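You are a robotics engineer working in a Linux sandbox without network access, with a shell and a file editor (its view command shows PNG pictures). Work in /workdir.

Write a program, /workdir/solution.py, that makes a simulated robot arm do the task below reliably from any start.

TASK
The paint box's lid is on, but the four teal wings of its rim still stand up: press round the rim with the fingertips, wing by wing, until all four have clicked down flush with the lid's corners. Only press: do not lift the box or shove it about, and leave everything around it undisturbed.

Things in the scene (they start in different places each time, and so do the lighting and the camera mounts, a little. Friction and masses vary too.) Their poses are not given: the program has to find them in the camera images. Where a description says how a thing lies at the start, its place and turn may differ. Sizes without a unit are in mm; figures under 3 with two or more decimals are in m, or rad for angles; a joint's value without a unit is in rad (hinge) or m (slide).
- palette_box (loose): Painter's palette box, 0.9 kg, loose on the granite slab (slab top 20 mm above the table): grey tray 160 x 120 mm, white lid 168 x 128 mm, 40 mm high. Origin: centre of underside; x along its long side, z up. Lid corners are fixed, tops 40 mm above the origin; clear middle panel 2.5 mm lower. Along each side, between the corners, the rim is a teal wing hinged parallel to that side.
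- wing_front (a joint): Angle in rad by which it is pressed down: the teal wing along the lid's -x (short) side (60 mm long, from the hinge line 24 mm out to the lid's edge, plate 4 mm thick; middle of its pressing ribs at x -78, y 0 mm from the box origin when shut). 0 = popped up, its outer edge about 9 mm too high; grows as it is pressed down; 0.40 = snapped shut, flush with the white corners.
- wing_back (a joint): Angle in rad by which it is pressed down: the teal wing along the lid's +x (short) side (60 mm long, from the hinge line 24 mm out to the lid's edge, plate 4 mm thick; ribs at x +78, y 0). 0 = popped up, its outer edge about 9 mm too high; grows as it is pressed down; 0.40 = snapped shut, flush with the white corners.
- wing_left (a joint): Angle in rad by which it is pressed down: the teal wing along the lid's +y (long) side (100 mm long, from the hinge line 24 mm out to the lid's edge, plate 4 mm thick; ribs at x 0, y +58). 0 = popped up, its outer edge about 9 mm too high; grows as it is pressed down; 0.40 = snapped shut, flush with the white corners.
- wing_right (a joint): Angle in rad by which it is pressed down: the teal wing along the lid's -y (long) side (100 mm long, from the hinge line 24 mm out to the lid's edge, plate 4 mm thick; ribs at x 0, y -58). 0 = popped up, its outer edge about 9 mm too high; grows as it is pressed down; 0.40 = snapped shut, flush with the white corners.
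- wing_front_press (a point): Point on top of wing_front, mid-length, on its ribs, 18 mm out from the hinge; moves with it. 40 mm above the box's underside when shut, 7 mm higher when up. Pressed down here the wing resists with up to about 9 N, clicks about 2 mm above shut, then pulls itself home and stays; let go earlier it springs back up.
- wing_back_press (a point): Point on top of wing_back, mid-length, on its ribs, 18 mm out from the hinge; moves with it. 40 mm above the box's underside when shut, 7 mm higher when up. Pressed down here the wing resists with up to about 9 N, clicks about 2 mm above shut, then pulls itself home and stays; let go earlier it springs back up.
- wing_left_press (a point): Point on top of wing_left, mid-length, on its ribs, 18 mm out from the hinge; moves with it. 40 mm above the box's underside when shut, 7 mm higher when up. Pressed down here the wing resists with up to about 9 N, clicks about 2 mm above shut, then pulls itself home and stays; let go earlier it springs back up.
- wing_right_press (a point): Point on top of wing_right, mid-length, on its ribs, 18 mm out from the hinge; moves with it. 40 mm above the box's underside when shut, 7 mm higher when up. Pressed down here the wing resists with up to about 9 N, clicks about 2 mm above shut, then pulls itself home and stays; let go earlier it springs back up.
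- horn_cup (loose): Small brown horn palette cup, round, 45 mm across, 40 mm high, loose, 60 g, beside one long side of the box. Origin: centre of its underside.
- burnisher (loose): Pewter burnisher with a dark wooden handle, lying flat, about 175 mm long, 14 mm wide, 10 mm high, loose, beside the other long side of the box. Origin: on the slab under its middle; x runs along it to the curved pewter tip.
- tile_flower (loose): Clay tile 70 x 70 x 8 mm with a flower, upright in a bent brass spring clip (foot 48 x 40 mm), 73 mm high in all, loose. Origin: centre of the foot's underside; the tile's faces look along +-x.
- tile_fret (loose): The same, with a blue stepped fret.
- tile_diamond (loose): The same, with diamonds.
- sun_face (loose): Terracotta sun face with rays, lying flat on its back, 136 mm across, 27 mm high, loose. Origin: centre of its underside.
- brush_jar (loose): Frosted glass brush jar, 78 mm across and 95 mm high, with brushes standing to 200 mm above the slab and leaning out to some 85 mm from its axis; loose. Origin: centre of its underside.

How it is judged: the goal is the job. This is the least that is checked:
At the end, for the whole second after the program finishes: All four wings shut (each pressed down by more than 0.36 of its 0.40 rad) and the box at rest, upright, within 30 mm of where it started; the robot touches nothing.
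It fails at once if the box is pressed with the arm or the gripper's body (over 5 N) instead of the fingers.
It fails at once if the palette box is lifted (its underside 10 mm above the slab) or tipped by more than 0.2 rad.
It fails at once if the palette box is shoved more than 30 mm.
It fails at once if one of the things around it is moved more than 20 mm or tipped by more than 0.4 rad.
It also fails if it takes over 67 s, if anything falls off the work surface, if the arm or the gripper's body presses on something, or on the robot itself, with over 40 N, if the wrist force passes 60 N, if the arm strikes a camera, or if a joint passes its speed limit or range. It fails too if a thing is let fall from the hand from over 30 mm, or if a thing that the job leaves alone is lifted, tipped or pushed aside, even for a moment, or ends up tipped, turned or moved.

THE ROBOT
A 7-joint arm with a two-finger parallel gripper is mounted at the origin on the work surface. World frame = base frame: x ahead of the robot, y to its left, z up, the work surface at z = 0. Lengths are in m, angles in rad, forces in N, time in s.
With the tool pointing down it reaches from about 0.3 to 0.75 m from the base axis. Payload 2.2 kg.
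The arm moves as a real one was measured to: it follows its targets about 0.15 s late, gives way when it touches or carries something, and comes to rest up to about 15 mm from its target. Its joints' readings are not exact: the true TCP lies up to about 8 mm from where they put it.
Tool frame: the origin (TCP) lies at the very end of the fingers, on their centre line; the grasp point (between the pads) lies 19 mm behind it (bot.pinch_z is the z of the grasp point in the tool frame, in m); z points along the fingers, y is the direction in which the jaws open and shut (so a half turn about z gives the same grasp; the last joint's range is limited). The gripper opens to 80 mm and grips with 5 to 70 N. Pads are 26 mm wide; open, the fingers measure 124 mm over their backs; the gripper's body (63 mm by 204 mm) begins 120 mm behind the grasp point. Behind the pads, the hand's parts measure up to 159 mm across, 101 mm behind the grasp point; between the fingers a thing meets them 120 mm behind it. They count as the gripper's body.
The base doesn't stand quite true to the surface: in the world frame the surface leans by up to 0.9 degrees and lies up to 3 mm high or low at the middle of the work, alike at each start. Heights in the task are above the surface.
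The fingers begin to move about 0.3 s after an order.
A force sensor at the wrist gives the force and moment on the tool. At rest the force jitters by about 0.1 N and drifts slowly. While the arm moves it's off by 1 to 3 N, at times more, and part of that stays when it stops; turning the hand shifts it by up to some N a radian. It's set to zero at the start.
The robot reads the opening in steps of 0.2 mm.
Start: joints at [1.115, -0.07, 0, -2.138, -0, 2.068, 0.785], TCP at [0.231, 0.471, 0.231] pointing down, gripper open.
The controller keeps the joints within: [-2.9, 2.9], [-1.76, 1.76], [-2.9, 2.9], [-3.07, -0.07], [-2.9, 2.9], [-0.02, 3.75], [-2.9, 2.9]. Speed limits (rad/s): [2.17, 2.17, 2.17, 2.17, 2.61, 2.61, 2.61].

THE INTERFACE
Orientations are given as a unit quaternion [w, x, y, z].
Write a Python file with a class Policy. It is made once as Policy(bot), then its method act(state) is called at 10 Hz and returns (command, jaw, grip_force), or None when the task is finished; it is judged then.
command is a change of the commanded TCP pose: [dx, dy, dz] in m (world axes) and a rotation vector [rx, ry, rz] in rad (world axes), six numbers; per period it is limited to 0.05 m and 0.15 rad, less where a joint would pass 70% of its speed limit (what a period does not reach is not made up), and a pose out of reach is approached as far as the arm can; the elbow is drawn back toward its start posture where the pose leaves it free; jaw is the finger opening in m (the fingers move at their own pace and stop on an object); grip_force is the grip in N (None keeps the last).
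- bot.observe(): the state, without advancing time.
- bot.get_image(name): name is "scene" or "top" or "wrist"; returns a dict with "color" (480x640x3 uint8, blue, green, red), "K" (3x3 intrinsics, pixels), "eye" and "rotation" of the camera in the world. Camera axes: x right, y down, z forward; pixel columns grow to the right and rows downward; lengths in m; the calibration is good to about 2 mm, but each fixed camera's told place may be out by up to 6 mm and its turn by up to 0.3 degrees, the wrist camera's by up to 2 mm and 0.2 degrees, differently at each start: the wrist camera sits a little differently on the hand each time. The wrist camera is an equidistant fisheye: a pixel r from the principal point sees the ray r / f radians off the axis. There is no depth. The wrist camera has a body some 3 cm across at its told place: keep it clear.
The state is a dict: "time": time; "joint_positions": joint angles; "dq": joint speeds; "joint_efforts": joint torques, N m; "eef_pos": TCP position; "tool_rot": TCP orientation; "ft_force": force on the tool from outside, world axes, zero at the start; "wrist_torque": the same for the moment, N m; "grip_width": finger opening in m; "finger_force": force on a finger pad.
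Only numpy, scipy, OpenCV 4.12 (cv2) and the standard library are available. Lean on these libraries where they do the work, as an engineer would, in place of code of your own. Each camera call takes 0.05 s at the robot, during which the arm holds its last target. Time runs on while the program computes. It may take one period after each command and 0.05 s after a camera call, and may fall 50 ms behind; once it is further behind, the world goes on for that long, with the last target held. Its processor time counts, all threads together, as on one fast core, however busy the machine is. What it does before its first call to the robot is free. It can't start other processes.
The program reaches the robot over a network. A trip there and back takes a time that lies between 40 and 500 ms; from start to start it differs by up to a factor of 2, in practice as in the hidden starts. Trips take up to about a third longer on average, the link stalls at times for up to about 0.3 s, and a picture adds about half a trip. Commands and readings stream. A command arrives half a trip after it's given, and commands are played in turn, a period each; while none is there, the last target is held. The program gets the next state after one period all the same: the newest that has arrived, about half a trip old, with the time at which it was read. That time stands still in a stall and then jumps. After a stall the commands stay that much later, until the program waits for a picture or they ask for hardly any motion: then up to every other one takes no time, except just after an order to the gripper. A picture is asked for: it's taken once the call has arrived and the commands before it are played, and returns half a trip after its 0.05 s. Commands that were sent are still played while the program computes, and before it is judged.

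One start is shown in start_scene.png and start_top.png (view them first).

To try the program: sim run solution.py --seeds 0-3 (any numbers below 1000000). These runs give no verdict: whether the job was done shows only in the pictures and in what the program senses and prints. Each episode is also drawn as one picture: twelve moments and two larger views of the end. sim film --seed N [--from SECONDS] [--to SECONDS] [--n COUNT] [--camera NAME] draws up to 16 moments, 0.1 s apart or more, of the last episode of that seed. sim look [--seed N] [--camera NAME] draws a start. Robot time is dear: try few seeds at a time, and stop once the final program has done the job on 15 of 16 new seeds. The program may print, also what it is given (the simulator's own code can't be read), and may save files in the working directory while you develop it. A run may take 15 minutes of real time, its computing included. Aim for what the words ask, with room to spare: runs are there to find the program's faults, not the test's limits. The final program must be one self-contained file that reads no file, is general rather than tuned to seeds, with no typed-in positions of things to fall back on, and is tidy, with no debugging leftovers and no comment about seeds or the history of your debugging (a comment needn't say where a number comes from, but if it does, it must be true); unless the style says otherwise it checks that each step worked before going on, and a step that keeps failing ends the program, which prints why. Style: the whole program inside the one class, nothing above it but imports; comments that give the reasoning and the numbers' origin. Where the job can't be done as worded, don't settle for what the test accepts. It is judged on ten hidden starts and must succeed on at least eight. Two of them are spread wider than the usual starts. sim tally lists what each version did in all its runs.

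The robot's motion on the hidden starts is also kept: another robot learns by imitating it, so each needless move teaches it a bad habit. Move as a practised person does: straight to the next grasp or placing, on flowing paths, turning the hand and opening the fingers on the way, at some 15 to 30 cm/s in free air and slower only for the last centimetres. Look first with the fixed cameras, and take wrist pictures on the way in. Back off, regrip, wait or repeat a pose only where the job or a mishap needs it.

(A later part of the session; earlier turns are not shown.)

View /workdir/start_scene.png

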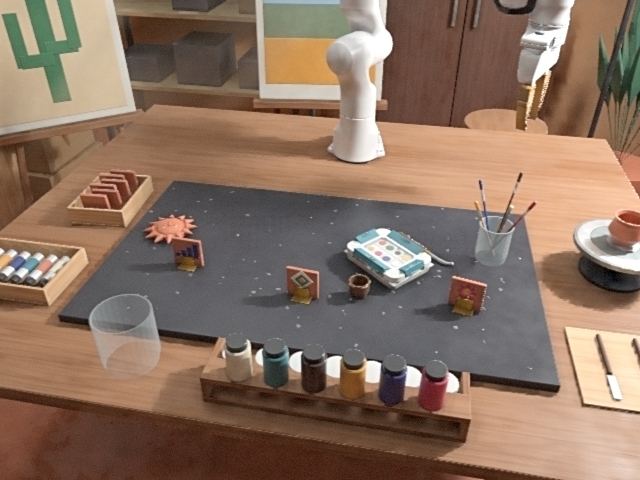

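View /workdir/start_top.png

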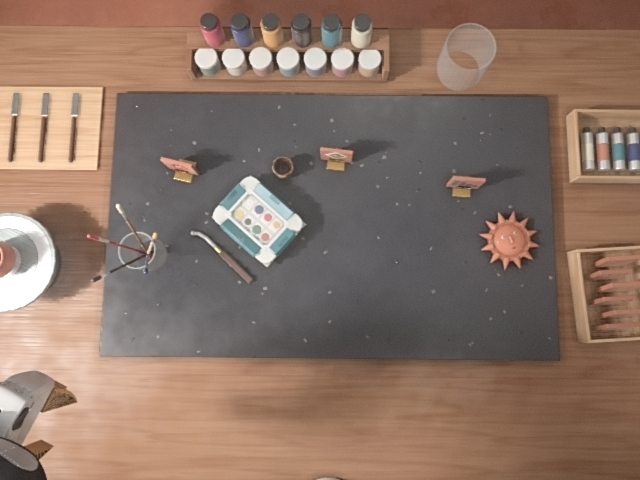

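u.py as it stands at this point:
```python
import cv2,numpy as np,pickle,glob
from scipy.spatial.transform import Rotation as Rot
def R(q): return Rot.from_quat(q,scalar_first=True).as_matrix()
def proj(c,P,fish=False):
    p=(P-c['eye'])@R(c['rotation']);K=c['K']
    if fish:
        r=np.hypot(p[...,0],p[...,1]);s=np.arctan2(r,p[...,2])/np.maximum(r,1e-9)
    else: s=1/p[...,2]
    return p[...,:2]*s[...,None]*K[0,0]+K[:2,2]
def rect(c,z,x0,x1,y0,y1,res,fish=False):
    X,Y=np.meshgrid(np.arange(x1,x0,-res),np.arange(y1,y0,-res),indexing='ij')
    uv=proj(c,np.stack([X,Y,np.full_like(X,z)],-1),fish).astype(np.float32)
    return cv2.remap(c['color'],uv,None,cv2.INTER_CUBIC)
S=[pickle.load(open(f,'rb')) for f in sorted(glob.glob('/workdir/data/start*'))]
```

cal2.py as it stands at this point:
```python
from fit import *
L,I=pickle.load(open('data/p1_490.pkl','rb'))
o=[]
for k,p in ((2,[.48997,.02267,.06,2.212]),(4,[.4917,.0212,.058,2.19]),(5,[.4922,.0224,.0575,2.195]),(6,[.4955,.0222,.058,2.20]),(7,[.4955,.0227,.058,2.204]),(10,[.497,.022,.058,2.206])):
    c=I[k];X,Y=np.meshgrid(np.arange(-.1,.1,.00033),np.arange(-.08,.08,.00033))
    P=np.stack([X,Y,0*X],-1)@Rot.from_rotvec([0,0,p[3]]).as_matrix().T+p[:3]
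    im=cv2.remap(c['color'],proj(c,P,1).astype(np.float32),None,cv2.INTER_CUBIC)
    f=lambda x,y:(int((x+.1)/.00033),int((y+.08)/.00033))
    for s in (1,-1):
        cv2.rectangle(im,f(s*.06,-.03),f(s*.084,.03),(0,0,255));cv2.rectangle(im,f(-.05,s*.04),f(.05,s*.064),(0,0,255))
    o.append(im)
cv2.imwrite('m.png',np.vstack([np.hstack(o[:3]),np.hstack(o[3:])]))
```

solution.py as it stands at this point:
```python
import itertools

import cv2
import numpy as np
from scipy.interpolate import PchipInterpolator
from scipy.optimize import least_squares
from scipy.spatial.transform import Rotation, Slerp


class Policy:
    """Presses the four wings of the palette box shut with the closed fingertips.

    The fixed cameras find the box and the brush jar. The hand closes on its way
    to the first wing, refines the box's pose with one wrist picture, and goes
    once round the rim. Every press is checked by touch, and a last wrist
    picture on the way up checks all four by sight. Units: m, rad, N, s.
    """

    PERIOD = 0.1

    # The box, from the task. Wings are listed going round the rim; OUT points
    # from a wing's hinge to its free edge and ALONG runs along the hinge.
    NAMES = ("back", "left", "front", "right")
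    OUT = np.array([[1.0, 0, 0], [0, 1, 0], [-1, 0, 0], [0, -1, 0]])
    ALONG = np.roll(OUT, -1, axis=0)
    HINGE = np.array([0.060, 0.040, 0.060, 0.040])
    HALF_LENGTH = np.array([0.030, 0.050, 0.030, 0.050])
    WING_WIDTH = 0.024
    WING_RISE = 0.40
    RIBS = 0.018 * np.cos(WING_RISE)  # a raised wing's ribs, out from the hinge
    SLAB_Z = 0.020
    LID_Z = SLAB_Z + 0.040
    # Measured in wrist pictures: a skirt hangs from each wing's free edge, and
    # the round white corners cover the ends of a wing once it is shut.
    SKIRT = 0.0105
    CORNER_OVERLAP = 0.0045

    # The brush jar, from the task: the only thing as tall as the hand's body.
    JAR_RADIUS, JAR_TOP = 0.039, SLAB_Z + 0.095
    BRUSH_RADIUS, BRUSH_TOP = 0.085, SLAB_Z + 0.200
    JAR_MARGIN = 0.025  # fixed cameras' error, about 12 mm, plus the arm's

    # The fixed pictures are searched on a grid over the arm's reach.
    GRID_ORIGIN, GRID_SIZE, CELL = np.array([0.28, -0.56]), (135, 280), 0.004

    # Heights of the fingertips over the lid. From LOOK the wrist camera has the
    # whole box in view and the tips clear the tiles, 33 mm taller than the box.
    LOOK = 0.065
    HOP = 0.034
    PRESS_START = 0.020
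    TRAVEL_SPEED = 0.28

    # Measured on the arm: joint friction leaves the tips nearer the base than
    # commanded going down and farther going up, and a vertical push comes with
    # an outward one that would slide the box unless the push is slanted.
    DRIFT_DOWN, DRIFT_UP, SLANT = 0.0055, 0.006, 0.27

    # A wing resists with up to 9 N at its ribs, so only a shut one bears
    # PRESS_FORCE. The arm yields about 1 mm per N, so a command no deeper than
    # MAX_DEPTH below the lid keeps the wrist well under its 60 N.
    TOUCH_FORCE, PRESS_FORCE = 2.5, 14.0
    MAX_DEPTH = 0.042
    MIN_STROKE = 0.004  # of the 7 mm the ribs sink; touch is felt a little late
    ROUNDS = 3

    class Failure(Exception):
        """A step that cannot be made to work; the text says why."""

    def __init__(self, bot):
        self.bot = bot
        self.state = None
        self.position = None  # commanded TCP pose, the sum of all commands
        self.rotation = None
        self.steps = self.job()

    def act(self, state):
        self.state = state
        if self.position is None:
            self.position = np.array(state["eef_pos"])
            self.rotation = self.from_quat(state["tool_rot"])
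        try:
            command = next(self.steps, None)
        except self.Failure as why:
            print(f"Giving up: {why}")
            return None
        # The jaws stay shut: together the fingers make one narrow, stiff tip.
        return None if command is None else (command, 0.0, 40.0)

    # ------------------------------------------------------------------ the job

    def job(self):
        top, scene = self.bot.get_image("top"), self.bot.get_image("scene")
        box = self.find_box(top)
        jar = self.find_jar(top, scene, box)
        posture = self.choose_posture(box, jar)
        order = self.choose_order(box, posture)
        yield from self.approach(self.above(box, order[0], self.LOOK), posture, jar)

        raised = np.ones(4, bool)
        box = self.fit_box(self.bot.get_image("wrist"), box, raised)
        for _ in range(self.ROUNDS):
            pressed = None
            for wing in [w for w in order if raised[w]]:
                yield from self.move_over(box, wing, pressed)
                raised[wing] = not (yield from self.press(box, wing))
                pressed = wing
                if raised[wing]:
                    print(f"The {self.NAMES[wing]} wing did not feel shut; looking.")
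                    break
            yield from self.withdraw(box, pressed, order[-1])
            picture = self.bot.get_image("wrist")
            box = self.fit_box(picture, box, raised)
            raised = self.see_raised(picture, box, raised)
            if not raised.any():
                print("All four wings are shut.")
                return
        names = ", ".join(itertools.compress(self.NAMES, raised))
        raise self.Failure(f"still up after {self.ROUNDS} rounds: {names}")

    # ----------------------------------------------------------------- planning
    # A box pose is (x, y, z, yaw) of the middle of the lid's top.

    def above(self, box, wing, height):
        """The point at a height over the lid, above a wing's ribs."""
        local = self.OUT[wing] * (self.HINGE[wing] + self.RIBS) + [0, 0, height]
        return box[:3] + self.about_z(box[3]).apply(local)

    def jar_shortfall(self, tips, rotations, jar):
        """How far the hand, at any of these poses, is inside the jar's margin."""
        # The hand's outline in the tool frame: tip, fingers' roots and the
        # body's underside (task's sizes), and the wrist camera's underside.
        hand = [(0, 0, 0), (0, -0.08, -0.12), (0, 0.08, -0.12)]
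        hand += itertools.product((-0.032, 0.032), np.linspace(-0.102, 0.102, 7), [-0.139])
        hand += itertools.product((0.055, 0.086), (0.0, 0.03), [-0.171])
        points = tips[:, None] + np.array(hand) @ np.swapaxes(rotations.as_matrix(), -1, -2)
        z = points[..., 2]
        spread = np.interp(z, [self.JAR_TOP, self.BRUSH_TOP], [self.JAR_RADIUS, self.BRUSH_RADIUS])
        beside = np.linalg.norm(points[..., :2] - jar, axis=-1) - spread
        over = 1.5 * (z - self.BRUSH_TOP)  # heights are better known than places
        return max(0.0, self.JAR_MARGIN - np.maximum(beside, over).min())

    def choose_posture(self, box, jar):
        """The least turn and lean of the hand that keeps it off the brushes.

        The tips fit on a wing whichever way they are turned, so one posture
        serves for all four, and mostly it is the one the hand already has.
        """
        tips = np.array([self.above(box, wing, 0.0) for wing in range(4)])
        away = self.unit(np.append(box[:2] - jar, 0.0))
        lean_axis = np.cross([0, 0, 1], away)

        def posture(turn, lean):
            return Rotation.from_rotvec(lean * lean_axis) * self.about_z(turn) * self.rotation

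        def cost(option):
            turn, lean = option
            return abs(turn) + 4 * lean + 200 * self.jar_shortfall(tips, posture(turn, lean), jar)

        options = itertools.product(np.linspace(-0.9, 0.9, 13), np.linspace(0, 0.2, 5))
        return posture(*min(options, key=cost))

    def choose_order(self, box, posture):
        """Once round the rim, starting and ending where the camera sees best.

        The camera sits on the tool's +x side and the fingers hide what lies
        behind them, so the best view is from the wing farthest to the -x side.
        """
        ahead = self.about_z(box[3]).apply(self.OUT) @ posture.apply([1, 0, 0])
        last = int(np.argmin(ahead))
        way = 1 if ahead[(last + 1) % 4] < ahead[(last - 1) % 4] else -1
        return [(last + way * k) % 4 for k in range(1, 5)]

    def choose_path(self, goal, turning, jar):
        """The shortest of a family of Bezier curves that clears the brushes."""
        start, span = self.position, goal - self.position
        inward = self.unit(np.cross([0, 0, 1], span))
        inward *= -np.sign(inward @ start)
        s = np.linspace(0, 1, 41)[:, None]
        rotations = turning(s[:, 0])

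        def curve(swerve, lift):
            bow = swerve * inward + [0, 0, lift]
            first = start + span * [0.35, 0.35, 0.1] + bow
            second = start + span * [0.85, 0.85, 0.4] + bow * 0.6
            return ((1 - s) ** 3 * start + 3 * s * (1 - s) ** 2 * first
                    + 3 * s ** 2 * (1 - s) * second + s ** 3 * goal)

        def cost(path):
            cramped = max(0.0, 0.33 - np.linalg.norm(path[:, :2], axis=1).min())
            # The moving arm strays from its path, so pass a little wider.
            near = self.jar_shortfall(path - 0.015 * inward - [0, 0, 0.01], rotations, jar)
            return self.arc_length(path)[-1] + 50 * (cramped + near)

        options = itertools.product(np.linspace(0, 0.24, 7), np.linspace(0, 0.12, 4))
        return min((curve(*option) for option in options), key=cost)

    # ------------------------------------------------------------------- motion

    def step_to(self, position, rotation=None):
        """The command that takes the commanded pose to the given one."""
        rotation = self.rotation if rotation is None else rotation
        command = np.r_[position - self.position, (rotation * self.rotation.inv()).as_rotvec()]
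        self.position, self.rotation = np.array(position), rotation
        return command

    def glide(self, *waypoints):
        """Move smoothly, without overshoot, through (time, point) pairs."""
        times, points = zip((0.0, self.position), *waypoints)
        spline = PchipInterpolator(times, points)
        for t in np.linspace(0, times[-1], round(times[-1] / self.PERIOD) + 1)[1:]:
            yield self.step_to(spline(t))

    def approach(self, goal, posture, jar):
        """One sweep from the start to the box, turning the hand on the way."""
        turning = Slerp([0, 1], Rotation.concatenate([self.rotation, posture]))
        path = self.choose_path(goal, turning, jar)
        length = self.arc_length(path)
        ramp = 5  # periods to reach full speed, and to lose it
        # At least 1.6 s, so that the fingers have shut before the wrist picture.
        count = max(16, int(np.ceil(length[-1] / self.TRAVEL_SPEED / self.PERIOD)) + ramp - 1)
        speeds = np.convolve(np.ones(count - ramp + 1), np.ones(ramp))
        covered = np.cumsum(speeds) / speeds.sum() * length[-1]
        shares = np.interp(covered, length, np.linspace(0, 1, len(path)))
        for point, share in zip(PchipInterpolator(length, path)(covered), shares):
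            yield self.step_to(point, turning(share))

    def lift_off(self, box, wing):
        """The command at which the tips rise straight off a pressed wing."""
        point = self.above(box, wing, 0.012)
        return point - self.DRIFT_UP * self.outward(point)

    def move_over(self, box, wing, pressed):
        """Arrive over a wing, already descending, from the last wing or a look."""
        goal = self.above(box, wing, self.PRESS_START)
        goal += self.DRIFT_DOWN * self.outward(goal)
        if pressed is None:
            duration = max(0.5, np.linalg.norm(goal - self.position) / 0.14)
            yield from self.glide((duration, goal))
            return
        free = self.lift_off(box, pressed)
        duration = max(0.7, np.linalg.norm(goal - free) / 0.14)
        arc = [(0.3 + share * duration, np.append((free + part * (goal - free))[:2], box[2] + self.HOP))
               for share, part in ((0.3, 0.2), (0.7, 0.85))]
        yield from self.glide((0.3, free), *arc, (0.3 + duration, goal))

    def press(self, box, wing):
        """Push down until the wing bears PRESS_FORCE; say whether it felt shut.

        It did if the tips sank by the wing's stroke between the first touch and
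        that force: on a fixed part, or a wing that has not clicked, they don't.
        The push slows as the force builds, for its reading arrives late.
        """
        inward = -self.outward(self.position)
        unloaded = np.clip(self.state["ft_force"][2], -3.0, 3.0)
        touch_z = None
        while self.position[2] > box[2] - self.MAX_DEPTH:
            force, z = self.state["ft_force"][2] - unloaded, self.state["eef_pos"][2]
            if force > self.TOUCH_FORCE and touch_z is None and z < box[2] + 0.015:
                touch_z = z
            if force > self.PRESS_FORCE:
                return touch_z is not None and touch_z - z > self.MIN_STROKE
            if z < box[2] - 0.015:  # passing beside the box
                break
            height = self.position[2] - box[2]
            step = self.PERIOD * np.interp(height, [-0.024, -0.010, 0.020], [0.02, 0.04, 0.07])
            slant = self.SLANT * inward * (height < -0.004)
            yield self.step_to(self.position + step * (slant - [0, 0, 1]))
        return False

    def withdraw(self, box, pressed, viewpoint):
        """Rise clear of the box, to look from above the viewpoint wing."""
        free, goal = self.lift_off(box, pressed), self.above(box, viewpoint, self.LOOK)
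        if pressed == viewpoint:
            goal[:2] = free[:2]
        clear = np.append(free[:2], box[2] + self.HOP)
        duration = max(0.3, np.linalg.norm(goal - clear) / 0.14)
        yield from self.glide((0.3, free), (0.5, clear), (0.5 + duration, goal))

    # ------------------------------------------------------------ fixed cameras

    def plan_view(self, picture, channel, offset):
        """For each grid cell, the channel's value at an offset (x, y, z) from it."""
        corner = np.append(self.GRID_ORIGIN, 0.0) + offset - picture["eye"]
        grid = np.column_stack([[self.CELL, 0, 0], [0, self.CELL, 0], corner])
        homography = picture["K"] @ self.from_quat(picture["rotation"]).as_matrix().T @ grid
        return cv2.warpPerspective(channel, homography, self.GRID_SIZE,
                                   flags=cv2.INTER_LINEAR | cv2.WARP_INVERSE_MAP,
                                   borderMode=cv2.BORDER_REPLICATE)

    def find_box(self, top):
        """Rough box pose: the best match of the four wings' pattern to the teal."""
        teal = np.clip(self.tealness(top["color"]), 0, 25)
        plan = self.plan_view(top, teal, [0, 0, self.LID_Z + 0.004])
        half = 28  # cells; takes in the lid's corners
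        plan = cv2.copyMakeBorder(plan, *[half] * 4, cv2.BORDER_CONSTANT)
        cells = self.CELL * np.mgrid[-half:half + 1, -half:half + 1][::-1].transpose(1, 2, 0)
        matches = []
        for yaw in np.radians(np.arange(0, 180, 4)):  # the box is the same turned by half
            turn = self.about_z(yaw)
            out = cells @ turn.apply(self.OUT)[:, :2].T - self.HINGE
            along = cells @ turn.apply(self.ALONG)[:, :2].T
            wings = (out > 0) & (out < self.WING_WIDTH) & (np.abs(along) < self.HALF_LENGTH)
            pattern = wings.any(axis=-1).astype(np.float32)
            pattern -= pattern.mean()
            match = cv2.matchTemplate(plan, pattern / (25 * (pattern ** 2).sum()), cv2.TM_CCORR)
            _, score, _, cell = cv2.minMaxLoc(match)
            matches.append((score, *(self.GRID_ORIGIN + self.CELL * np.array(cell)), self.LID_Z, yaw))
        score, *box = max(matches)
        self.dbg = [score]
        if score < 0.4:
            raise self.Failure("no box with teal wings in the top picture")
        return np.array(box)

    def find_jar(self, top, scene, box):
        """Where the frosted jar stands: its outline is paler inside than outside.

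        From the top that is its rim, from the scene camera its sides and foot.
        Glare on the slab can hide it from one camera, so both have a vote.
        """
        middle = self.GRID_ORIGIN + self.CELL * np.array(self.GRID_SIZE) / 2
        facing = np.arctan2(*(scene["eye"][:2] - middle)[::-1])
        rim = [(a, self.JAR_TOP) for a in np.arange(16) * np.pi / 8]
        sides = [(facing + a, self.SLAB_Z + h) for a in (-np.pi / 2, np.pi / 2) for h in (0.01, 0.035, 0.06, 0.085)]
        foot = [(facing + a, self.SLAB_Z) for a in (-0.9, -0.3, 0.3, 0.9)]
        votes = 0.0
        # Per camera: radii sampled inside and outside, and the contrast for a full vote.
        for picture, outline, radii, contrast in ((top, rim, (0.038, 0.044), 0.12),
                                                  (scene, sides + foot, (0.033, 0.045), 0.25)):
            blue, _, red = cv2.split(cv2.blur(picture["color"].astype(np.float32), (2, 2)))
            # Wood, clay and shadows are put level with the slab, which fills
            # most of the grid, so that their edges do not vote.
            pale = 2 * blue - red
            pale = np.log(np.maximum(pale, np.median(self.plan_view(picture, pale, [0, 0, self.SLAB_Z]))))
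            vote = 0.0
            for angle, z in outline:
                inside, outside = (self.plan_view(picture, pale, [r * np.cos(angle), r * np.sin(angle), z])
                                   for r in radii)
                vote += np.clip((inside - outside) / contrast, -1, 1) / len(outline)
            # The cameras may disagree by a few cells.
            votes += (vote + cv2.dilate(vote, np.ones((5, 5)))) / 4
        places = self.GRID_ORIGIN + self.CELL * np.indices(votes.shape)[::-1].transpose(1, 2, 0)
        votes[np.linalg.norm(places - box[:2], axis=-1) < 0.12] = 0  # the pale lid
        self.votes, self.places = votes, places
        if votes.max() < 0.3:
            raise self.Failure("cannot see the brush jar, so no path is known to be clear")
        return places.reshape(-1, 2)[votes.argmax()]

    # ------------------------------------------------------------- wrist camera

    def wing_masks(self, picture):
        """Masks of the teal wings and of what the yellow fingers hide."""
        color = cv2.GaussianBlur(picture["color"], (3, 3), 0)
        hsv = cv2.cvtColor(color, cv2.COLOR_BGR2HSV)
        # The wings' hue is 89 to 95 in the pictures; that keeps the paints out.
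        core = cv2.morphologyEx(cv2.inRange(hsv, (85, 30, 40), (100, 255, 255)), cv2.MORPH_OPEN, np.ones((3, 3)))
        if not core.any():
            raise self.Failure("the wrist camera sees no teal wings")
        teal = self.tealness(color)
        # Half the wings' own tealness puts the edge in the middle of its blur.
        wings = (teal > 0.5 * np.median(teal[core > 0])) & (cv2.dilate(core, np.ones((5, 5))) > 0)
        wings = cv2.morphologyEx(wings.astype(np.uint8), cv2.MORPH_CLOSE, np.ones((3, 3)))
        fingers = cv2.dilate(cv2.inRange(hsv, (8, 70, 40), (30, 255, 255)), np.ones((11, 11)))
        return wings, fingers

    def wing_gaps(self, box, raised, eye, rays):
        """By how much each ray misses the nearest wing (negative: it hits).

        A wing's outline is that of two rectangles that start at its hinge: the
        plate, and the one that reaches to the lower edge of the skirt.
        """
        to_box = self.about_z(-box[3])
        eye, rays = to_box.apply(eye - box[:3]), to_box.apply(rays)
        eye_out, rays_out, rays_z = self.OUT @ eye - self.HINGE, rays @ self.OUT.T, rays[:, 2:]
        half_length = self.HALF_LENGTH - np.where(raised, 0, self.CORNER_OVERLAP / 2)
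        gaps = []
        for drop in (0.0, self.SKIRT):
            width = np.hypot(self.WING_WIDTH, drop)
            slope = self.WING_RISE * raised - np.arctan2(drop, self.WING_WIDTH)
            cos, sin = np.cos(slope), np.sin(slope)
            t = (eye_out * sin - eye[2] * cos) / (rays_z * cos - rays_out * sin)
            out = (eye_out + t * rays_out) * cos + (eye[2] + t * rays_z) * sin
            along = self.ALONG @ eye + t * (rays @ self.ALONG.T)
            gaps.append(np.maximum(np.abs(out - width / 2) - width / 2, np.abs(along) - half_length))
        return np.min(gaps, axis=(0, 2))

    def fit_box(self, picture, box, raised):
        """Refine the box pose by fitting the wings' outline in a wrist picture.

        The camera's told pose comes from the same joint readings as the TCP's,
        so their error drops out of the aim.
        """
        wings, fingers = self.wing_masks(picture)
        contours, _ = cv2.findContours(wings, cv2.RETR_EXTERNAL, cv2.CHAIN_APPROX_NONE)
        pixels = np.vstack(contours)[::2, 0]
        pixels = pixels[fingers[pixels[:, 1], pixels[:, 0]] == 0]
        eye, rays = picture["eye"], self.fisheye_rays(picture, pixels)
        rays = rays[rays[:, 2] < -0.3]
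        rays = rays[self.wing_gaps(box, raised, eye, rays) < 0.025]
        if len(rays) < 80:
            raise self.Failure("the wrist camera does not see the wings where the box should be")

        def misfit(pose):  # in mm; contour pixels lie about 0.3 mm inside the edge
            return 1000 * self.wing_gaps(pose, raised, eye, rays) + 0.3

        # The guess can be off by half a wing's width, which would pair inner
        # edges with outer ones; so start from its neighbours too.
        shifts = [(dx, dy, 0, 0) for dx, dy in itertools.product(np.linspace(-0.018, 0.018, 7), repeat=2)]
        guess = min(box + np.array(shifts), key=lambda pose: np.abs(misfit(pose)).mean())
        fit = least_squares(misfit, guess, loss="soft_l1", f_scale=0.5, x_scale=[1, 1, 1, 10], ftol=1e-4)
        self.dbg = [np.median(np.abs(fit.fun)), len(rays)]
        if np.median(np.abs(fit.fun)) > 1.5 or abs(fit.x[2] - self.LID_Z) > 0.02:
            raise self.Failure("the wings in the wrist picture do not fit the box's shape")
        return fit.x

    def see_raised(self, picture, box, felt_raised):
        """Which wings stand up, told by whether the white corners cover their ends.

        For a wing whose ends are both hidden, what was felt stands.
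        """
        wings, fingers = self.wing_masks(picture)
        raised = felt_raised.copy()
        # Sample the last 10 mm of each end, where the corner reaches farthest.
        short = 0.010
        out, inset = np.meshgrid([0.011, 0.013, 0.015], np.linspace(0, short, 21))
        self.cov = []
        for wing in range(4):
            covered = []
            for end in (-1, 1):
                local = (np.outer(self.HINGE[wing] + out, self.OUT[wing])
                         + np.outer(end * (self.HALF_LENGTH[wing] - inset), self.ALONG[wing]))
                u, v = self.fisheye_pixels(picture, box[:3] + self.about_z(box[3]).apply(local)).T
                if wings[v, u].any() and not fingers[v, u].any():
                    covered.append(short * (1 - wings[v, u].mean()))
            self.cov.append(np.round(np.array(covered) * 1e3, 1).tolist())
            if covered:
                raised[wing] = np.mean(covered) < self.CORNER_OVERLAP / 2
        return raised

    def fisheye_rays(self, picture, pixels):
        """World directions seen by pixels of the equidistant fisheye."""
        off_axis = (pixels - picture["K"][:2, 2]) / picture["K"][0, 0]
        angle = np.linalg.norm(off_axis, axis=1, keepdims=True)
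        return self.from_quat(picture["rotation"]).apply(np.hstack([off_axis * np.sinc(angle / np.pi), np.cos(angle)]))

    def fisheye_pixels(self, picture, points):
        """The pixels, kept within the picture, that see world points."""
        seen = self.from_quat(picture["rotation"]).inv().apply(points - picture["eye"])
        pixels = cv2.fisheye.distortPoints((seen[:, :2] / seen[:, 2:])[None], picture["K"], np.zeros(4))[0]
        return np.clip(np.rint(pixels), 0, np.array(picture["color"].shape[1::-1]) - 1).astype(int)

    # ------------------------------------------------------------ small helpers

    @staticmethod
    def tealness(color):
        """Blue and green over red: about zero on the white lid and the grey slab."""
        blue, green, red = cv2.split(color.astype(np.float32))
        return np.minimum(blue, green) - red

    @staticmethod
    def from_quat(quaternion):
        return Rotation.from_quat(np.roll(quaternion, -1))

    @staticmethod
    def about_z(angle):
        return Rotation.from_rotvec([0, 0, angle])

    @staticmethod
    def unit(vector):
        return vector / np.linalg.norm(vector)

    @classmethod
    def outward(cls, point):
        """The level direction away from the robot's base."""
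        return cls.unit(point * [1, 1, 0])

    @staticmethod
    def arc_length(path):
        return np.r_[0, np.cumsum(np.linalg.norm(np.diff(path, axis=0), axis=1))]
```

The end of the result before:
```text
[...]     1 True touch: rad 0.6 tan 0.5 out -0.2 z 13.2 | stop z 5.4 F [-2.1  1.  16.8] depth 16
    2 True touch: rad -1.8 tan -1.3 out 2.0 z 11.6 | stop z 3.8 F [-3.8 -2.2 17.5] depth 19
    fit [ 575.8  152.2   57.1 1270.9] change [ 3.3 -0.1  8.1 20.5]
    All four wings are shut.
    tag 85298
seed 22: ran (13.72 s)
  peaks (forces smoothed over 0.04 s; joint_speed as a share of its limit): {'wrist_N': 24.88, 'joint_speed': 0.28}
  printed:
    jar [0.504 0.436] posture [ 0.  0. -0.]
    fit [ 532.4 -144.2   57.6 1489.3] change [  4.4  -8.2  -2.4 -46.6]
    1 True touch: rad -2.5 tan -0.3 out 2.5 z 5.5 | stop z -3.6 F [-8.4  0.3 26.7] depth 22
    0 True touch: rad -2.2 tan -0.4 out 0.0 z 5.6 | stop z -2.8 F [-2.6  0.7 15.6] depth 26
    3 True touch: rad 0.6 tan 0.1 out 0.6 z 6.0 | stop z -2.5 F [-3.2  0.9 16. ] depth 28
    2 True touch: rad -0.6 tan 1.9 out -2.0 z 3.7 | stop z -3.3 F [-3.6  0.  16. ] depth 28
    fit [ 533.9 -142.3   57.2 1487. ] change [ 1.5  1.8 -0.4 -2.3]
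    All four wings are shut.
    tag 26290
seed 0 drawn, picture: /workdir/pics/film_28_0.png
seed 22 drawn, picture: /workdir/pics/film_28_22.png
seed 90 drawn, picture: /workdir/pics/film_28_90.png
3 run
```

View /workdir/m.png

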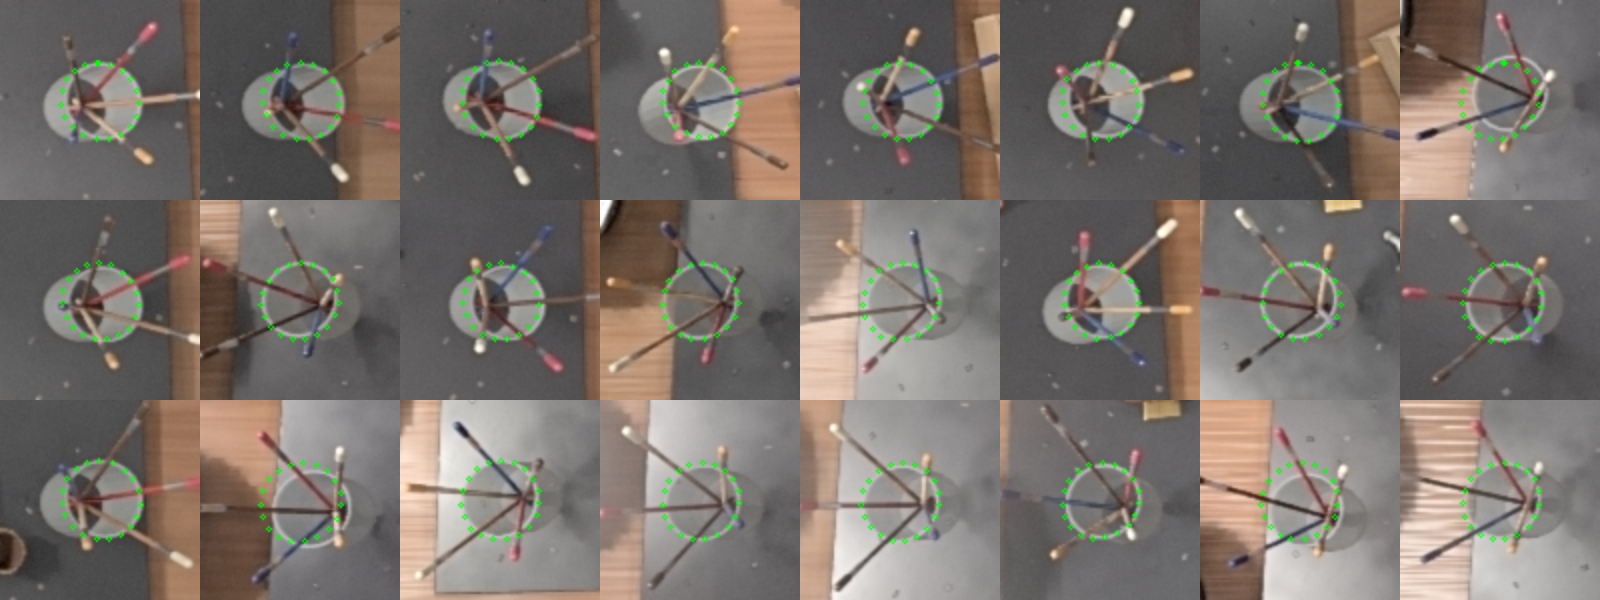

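```bash
cd /workdir; cat > ov.py <<'E'
from u import *
import sys
from solution import Policy
p=Policy(None)
def view(c,b,res=.00037):
    X,Y=np.meshgrid(np.arange(-.1,.1,res),np.arange(-.08,.08,res))
    P=np.stack([X,Y,0*X],-1)@Rot.from_rotvec([0,0,b[3]]).as_matrix().T+b[:3]
    uv=proj(c,P,1).astype(np.float32);im=cv2.remap(c['color'],uv,None,cv2.INTER_CUBIC)
    m=cv2.remap(p.wing_masks(c)[0]*255,uv,None,cv2.INTER_LINEAR)>127
    cv2.drawContours(im,cv2.findContours(m.astype(np.uint8),cv2.RETR_EXTERNAL,cv2.CHAIN_APPROX_NONE)[0],-1,(0,255,0))
    f=lambda x,y:(int((x+.1)/res),int((y+.08)/res))
    for s in (1,-1):
        cv2.rectangle(im,f(s*.06,-.03),f(s*.084,.03),(0,0,255));cv2.rectangle(im,f(-.05,s*.04),f(.05,s*.064),(0,0,255))
    return im
if __name__=='__main__':
  o=[]
  for f in sorted(glob.glob(sys.argv[1])):
    L,I,E,F=pickle.load(open(f,'rb'));print(f)
    o.append(np.vstack([view(I[2],F[0]),view(I[-1],F[-1])]))
  cv2.imwrite('m.png',np.hstack(o))
E
python3 ov.py 'data/run_a*'; cat > lg.py <<'E'
from u import *
import sys
np.set_printoptions(precision=1,suppress=True,linewidth=200)
L,I,E,F=pickle.load(open(sys.argv[1],'rb'))
for k,(s,c) in list(enumerate(L))[int(sys.argv[2]):int(sys.argv[3])]:
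  print(k,'%.2f'%s['time'],c*1e3,s['eef_pos']*1e3,s['ft_force'])
E
python3 lg.py data/run_a_85344.pkl 22 90
```

View /workdir/m.png

View /workdir/pics/film_28_90.png

```text
data/run_a_26290.pkl
data/run_a_85298.pkl
data/run_a_85344.pkl
22 2.59 [513.7  12.9 149.8] [463.9  74.8 176.3] [-0.8 -0.1  0.2]
23 2.71 [524.2  -4.2 141.2] [479.7  48.  168.9] [-0.1  0.7 -0.6]
24 2.81 [531.9 -16.6 133.8] [492.7  26.3 161.3] [ 0.2  0.1 -0.2]
25 2.88 [536.8 -24.5 128.1] [502.   10.8 154.8] [ 0.3 -1.2  0.3]
26 3.01 [539.1 -28.3 125. ] [515.2 -10.4 143.3] [-0.7 -1.4 -0. ]
27 3.38 [539.7 -31.1 115.4] [532.2 -30.8 124.7] [-0.1 -0.3 -0.5]
28 3.48 [540.3 -34.  105.9] [533.2 -29.7 125.3] [-0.1  0.4  0.3]
29 3.57 [540.8 -36.8  96.3] [533.  -29.7 124.4] [-0.3  0.3  0.7]
30 3.67 [541.4 -39.6  86.8] [532.8 -32.  119.2] [-0.3  0.3  0.6]
31 3.76 [541.9 -42.4  77.2] [532.7 -35.4 110.2] [ 0.2 -0.1  0.6]
32 3.87 [541.9 -42.4  70.2] [533.  -38.9  98.4] [ 0.2  0.1 -0.4]
33 3.97 [541.9 -42.4  63.9] [533.9 -41.4  88.7] [-0.2  0.1 -0.4]
34 4.08 [541.9 -42.4  58.3] [534.7 -43.7  78.9] [ 0.2 -0.4  0.1]
35 4.17 [541.9 -42.4  53.1] [535.  -44.4  71.9] [-0.2 -0.6 -0.3]
36 4.28 [540.7 -42.3  48.6] [535.4 -43.9  65.3] [ 0.1 -0.   0.4]
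37 4.37 [539.6 -42.2  44.4] [536.4 -44.2  62.5] [-1.1 -0.8  3.5]
38 4.47 [538.6 -42.1  40.8] [536.5 -44.3  61.2] [-1.2 -1.2  6.6]
39 4.54 [537.8 -42.   37.7] [536.6 -44.7  59.9] [-0.5 -1.2  7.5]
40 4.66 [537.1 -42.   35.1] [536.7 -45.2  55.5] [ 0.9 -1.   3.5]
41 4.77 [536.4 -41.9  32.8] [537.4 -44.7  54.4] [-3.5 -1.6 16.4]
42 4.88 [533.2 -41.9  45.6] [537.3 -44.6  54. ] [-3.5 -2.  19.6]
43 4.96 [531.2 -41.7  57.7] [537.3 -44.6  53.7] [-4.1 -2.  22.2]
44 5.07 [530.4 -41.5  69.2] [537.4 -44.5  54.2] [-2.9 -2.1 16.3]
45 5.17 [531.1 -35.7  82.5] [537.2 -44.3  55.7] [ 0.6 -2.8  3.7]
46 5.25 [532.5 -23.7  91.1] [536.8 -43.   56.7] [-0.2 -1.  -0.4]
47 5.36 [534.8  -4.1  91.2] [538.3 -39.4  61.9] [-0.  -0.2 -0.9]
48 5.47 [537.9  22.7  91.2] [540.5 -32.3  74.2] [-0.4 -0.9 -0.2]
49 5.56 [540.   40.5  91.2] [541.  -20.7  85.4] [ 0.  -1.   1.7]
50 5.67 [541.   49.6  86.3] [541.1   3.2  92. ] [ 0.3 -1.3  1.6]
51 5.77 [541.5  53.8  77.2] [540.4  27.7  91.8] [0.5 0.1 0.1]
52 5.87 [541.5  53.8  70.2] [539.   49.5  91.4] [0.1 1.5 0.6]
53 5.97 [541.5  53.8  63.9] [537.2  58.5  88.4] [0.5 1.4 1.5]
54 6.07 [541.5  53.8  58.3] [534.1  58.4  81.1] [-0.1  0.5  0.5]
55 6.17 [541.5  53.8  53.1] [532.2  57.2  72.6] [-0.4 -0.1  0.2]
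56 6.26 [540.3  53.7  48.6] [532.3  56.3  65.8] [-0.5 -0.2 -0.1]
57 6.35 [539.2  53.6  44.4] [533.1  56.3  61.7] [-1.3  1.7  5.3]
58 6.47 [538.2  53.5  40.8] [533.5  56.8  60.2] [-1.8  1.   7.1]
59 6.58 [537.4  53.4  37.7] [533.9  57.2  58.7] [-1.5  1.2  7.6]
60 6.66 [536.7  53.3  35.1] [534.4  57.7  56. ] [1.1 1.9 4.2]
61 6.77 [536.1  53.3  32.8] [535.1  57.7  54.6] [-3.7  0.9 15.9]
62 6.87 [535.2  52.9  45.6] [535.   57.7  54.5] [-3.1  1.1 17.4]
63 6.97 [533.1  52.7  57.7] [535.   57.7  54.2] [-3.7  1.1 20.6]
64 7.07 [530.1  52.7  69.2] [535.2  57.8  54.6] [-4.4  1.1 16.3]
65 7.16 [524.4  54.4  82.5] [535.3  57.8  55.4] [-2.5  1.4  7. ]
66 7.28 [515.2  58.1  91.1] [535.9  57.1  57.4] [-0.1  0.1 -1.1]
67 7.37 [498.8  64.1  91.2] [537.4  56.5  62.8] [ 0.7 -0.1 -1. ]
68 7.47 [476.4  72.3  91.2] [534.9  58.7  74.9] [ 0.7  0.1 -0. ]
69 7.56 [461.5  77.8  91.2] [527.5  62.5  84. ] [1.5 0.2 1.1]
70 7.67 [453.8  80.6  86.3] [507.1  69.8  88. ] [ 0.1 -0.2  0.6]
71 7.77 [450.3  81.9  77.2] [484.7  76.4  86.1] [-0.9  0.7 -0.2]
72 7.87 [450.3  81.9  70.2] [463.8  82.   84.9] [-0.9  0.9  0.3]
73 7.97 [450.3  81.9  63.9] [451.2  84.1  82.9] [-1.1  0.4  0.7]
74 8.07 [450.3  81.9  58.3] [446.1  83.4  77.1] [-0.3  0.3 -0.3]
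75 8.18 [450.3  81.9  53.1] [443.8  82.9  71.6] [-0.8  0.5  0.1]
76 8.26 [449.1  81.6  48.6] [443.5  82.7  67.4] [ 0.1 -0.1  0.1]
77 8.38 [448.   81.5  44.4] [444.3  82.6  61.7] [-1.4 -1.1  7.6]
78 8.46 [447.1  81.3  40.8] [445.   82.7  59.8] [-2.1  0.1  8.5]
79 8.57 [446.3  81.1  37.7] [445.   82.7  58.3] [-2.   1.2  9.7]
80 8.68 [445.6  81.   35.1] [444.3  83.3  55.8] [-0.2  1.7  4.9]
81 8.76 [445.   80.9  32.8] [444.6  83.6  53.9] [-4.9  0.6 21.8]
82 8.87 [441.7  80.8  45.6] [444.7  83.6  54. ] [-3.8  0.9 19. ]
83 8.97 [439.7  80.4  57.7] [444.6  83.6  53.8] [-4.7  0.7 23. ]
84 9.07 [439.   79.8  69.2] [444.8  83.7  54.1] [-4.8  0.2 18.2]
85 9.17 [439.7  74.   82.5] [444.6  83.7  55.2] [0.1 1.  4. ]
86 9.26 [441.2  62.2  91.1] [444.5  83.7  56.3] [-0.3  0.1 -0.5]
87 9.37 [443.7  42.8  91.2] [446.1  83.9  62. ] [ 0.2  0.6 -1.2]
88 9.45 [447.   16.3  91.2] [447.   81.7  71.1] [-0.   1.4  0. ]
89 9.57 [449.2  -1.4  91.2] [448.7  68.6  85.2] [0.1 1.4 1.1]
```

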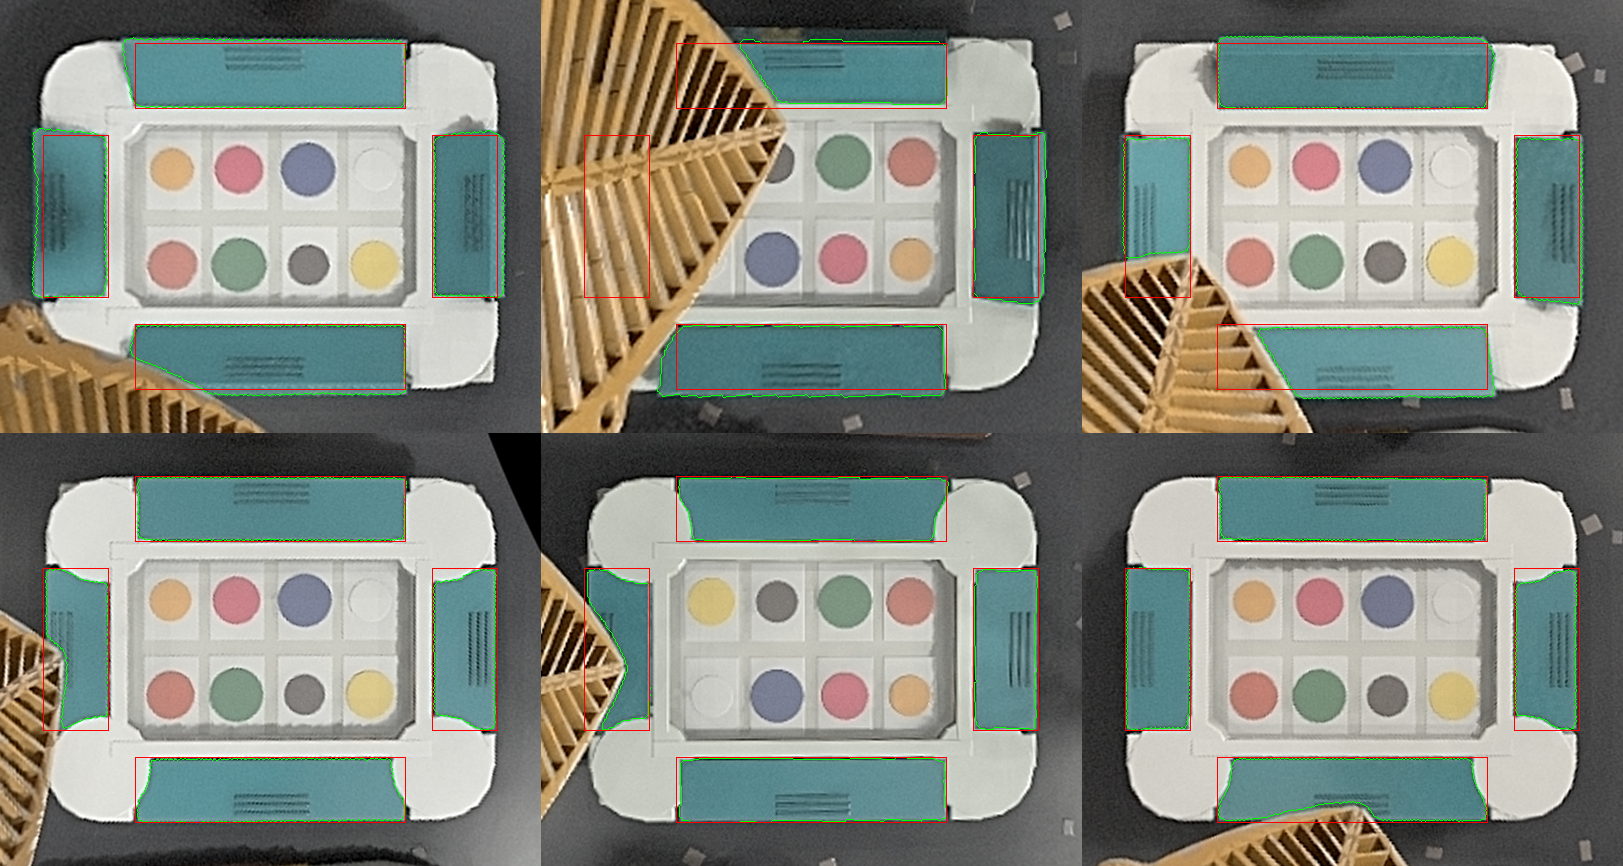

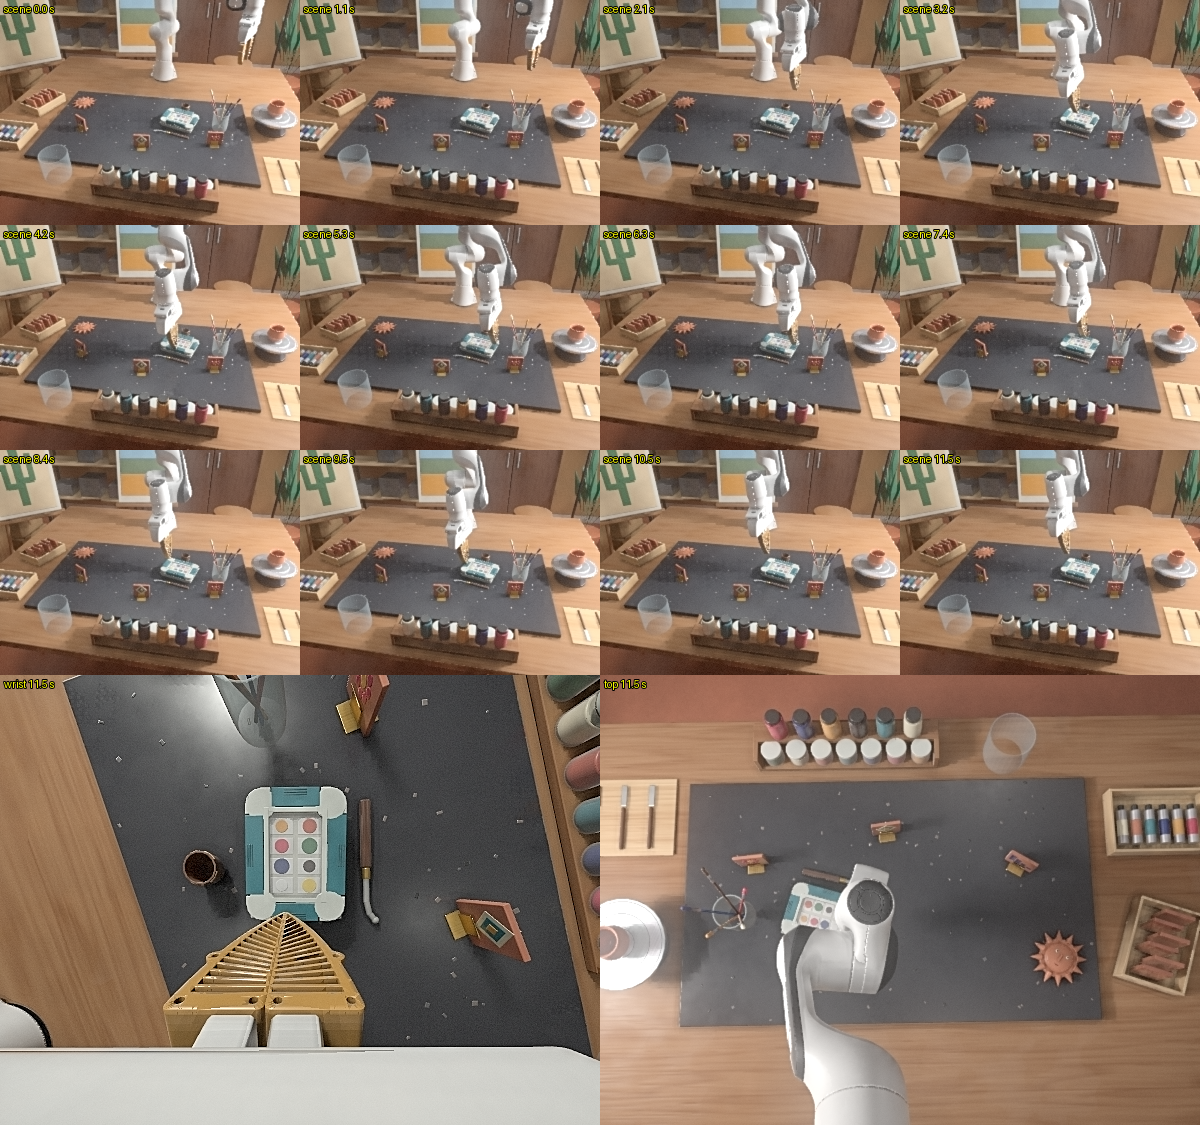

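```bash
cd /workdir; python3 - <<'E'
import re
s=open('solution.py').read()
s=s.replace("""        teal = self.tealness(color)
        # Half the wings' own tealness puts the edge in the middle of its blur.
""","""        # Relative to brightness, so that a skirt in the shade counts too; half
        # the wings' own value puts the edge in the middle of its blur.
        teal = self.tealness(color) / (color[..., 1] + 10.0)
""")
a=s.index("    def see_raised");b=s.index("    def fisheye_rays")
s=s[:a]+'''    def see_raised(self, picture, box, felt_raised):
        """Which wings stand up: a raised one looks about 3 mm wider, its skirt swung out.

        Where a wing is hidden, or its width is in between, what was felt stands.
        """
        wings, fingers = self.wing_masks(picture)
        raised = felt_raised.copy()
        self.cov = []
        for wing in range(4):
            # Lines across the wing, at the lid's height and clear of the corners.
            out = np.arange(-0.003, 0.032, 0.0005)[:, None, None]
            along = np.linspace(-1, 1, 15)[:, None] * (self.HALF_LENGTH[wing] - 0.008)
            local = (self.HINGE[wing] + out) * self.OUT[wing] + along * self.ALONG[wing]
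            points = box[:3] + self.about_z(box[3]).apply(local.reshape(-1, 3))
            u, v = self.fisheye_pixels(picture, points).T
            in_view = ~fingers[v, u].reshape(len(out), -1).any(axis=0)
            if in_view.sum() < 3:
                self.cov.append(None)
                continue
            rays = points - picture["eye"]
            models = [self.wing_gaps(box, np.full(4, up), picture["eye"], rays) < 0 for up in (False, True)]
            seen, if_shut, if_up = (0.0005 * hits.reshape(len(out), -1).sum(axis=0)[in_view].mean()
                                    for hits in (wings[v, u], *models))
            self.cov.append(np.round(np.array([seen, if_shut, if_up]) * 1e3, 1).tolist())
            excess = seen - (if_shut + if_up) / 2
            if if_up - if_shut > 0.0015 and abs(excess) > 0.0003:
                raised[wing] = excess > 0
        return raised

'''+s[b:]
s=s.replace("        half_length = self.HALF_LENGTH - np.where(raised, 0, self.CORNER_OVERLAP / 2)\n","").replace("np.abs(along) - half_length","np.abs(along) - self.HALF_LENGTH")
s=s.replace("""    # Measured in wrist pictures: a skirt hangs from each wing's free edge, and
    # the round white corners cover the ends of a wing once it is shut.
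    SKIRT = 0.0105
    CORNER_OVERLAP = 0.0045
""","""    SKIRT = 0.0105  # hangs from a wing's free edge; fitted to wrist pictures
""")
open('solution.py','w').write(s)
E
cat > off2.py <<'E'
from u import *
import sys
from solution import Policy
np.set_printoptions(precision=1,suppress=True,linewidth=200)
p=Policy(None)
if len(sys.argv)>2: Policy.SKIRT=float(sys.argv[2])
L,I=pickle.load(open('data/p1_490.pkl','rb'))
tr=[[1,1,1,1]]*3+[[0,1,1,1]]*2+[[0,0,1,1]]*2+[[0,0,0,1]]*2+[[0,0,0,0]]*2
b0=p.find_box(I[0]);J=[(c,t,b0,54) for c,t in list(zip(I,tr))[1:]] if sys.argv[1]=='p' else []
for f in sorted(glob.glob('data/run_%s*'%sys.argv[1].replace('p',''))):
    L,I,E,F=pickle.load(open(f,'rb'));b0=p.find_box(I[0]);z=np.mean([L[e[1]-1][0]['eef_pos'][2] for e in E])*1e3
    J+=[(c,[int(w not in c['shut']) for w in range(4)],b0,z) for c in I[2:]]
for c,t,b0,z in J:
    b=p.fit_box(c,b0,np.array(t,bool));d=p.dbg[0];r=p.see_raised(c,b,np.array(t,bool));print(b*1e3,'stop %.1f'%z,'%.2f'%d,t,'ok ' if (r==t).all() else 'BAD',p.cov)
E
python3 off2.py p; python3 off2.py p 0.012
```

```text
[ 490.4   21.5   65.3 2209.7] stop 54.0 0.29 [1, 1, 1, 1] ok  [[26.9, 25.0, 26.0], None, [30.0, 24.0, 29.1], [26.2, 24.1, 26.1]]
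[ 490.1   23.2   63.1 2213.2] stop 54.0 0.27 [1, 1, 1, 1] ok  [[26.5, 24.9, 26.4], None, [31.1, 24.1, 30.7], [26.5, 24.2, 26.2]]
[ 489.9   24.7   61.4 2207.3] stop 54.0 0.34 [0, 1, 1, 1] ok  [None, None, [31.9, 24.0, 31.6], [26.6, 24.7, 26.2]]
[ 491.5   21.1   58.6 2190.6] stop 54.0 0.32 [0, 1, 1, 1] ok  [[23.5, 24.0, 26.4], None, [27.5, 23.9, 27.2], [25.2, 24.1, 26.4]]
[ 492.1   22.3   57.7 2194.9] stop 54.0 0.39 [0, 0, 1, 1] BAD [[23.7, 24.0, 26.1], None, [28.9, 24.0, 28.2], [24.1, 24.0, 26.2]]
[ 496.1   22.    59.  2201.6] stop 54.0 0.55 [0, 0, 1, 1] ok  [[23.4, 23.9, 27.6], [24.6, 24.0, 28.1], [25.2, 23.9, 26.2], [26.8, 24.2, 26.2]]
[ 496.1   22.5   58.2 2204.7] stop 54.0 0.44 [0, 0, 0, 1] ok  [[23.1, 23.7, 28.7], [24.4, 23.9, 29.0], [23.8, 24.1, 26.2], [26.5, 24.3, 26.3]]
[ 496.5   23.8   58.3 2213.9] stop 54.0 0.16 [0, 0, 0, 1] ok  [[23.7, 24.0, 26.0], None, None, None]
[ 495.2   23.9   57.  2207.1] stop 54.0 0.18 [0, 0, 0, 0] ok  [[23.9, 24.1, 26.1], None, None, None]
[ 495.7   21.6   57.4 2197.6] stop 54.0 0.41 [0, 0, 0, 0] ok  [[24.5, 24.1, 26.5], None, None, [25.0, 26.1, 26.1]]
[ 532.3 -143.7   60.3 1491.7] stop 54.6 0.32 [1, 1, 1, 1] ok  [[26.4, 24.2, 26.2], [25.6, 23.9, 26.0], [27.6, 24.0, 27.5], [25.9, 23.9, 26.2]]
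[ 534.1 -142.3   58.1 1486.8] stop 54.6 0.42 [0, 0, 0, 0] ok  [[23.6, 23.9, 26.0], [24.2, 24.0, 26.1], [24.4, 24.0, 26.0], [24.8, 24.0, 26.2]]
[ 574.1  151.6   54.2 1250.3] stop 54.1 0.41 [1, 1, 1, 1] BAD [[26.7, 23.9, 26.0], [26.3, 24.0, 26.6], None, [24.5, 24.0, 26.2]]
[ 575.9  152.2   57.8 1268.6] stop 54.1 0.37 [0, 0, 0, 0] ok  [[23.8, 24.1, 26.6], [24.0, 24.0, 26.2], None, [24.9, 24.0, 26.2]]
[ 491.2   19.3   58.9 2211.5] stop 54.2 0.65 [1, 1, 1, 1] ok  [[25.3, 24.0, 27.0], [26.7, 23.9, 27.4], [25.9, 24.0, 26.5], [27.3, 24.4, 26.4]]
[ 492.2   21.6   60.4 2221.8] stop 54.2 0.36 [0, 0, 0, 0] ok  [[23.6, 24.1, 26.2], [24.6, 23.9, 26.0], [25.3, 24.0, 26.1], [24.2, 24.0, 26.2]]
[ 490.5   20.9   64.4 2210.5] stop 54.0 0.33 [1, 1, 1, 1] ok  [[27.0, 25.4, 26.9], None, [30.1, 24.0, 29.1], [26.4, 24.3, 26.8]]
[ 490.1   22.6   62.4 2214. ] stop 54.0 0.29 [1, 1, 1, 1] ok  [[26.5, 24.8, 26.8], None, [31.2, 24.0, 30.8], [26.6, 24.3, 26.8]]
[ 490.    24.    60.7 2207.3] stop 54.0 0.25 [0, 1, 1, 1] ok  [None, None, [31.9, 24.3, 31.8], [26.7, 24.7, 26.8]]
[ 491.5   21.    58.6 2190.5] stop 54.0 0.34 [0, 1, 1, 1] ok  [[23.6, 23.9, 26.1], None, [27.5, 24.0, 27.2], [25.3, 24.0, 26.3]]
[ 492.    22.3   57.7 2194.8] stop 54.0 0.40 [0, 0, 1, 1] BAD [[23.7, 24.0, 26.0], None, [28.9, 24.1, 28.2], [24.0, 24.0, 26.2]]
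[ 495.8   22.    58.6 2200.9] stop 54.0 0.47 [0, 0, 1, 1] ok  [[23.4, 24.0, 27.7], [24.6, 24.0, 28.4], [25.3, 23.9, 26.3], [26.8, 24.3, 26.8]]
[ 495.8   22.5   57.9 2204.6] stop 54.0 0.37 [0, 0, 0, 1] ok  [[23.2, 24.0, 28.8], [24.5, 23.9, 29.2], [23.5, 24.1, 26.4], [26.5, 24.3, 26.8]]
[ 495.4   23.3   57.3 2210.2] stop 54.0 0.19 [0, 0, 0, 1] ok  [[24.0, 24.0, 26.0], None, None, None]
[ 494.7   23.6   56.6 2204.6] stop 54.0 0.24 [0, 0, 0, 0] ok  [[23.9, 24.1, 26.4], None, None, None]
[ 495.4   21.4   57.1 2196.4] stop 54.0 0.46 [0, 0, 0, 0] ok  [[24.5, 24.0, 26.2], None, None, [25.0, 26.6, 27.1]]
[ 532.4 -143.9   59.7 1491.8] stop 54.6 0.34 [1, 1, 1, 1] ok  [[26.5, 24.0, 26.8], [25.6, 23.9, 26.8], [27.7, 23.9, 27.5], [26.0, 23.9, 26.2]]
[ 534.1 -142.3   58.2 1486.7] stop 54.6 0.42 [0, 0, 0, 0] ok  [[23.6, 23.7, 26.2], [24.2, 24.0, 26.2], [24.4, 24.0, 26.5], [24.8, 23.9, 26.7]]
[ 573.7  151.7   53.2 1249.5] stop 54.1 0.39 [1, 1, 1, 1] BAD [[26.8, 24.0, 26.7], [26.5, 24.0, 26.7], None, [24.6, 24.1, 26.8]]
[ 575.9  152.2   57.8 1268.4] stop 54.1 0.37 [0, 0, 0, 0] ok  [[23.9, 24.0, 26.6], [23.9, 24.0, 26.2], None, [24.9, 23.9, 26.3]]
[ 491.    19.2   58.6 2211.7] stop 54.2 0.58 [1, 1, 1, 1] ok  [[25.3, 24.0, 26.5], [26.9, 24.1, 27.2], [25.9, 24.0, 26.2], [27.3, 24.2, 26.7]]
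[ 492.2   21.6   60.4 2221.8] stop 54.2 0.36 [0, 0, 0, 0] ok  [[23.5, 24.0, 26.4], [24.6, 23.9, 26.1], [25.3, 24.0, 26.2], [24.2, 24.0, 26.5]]
```

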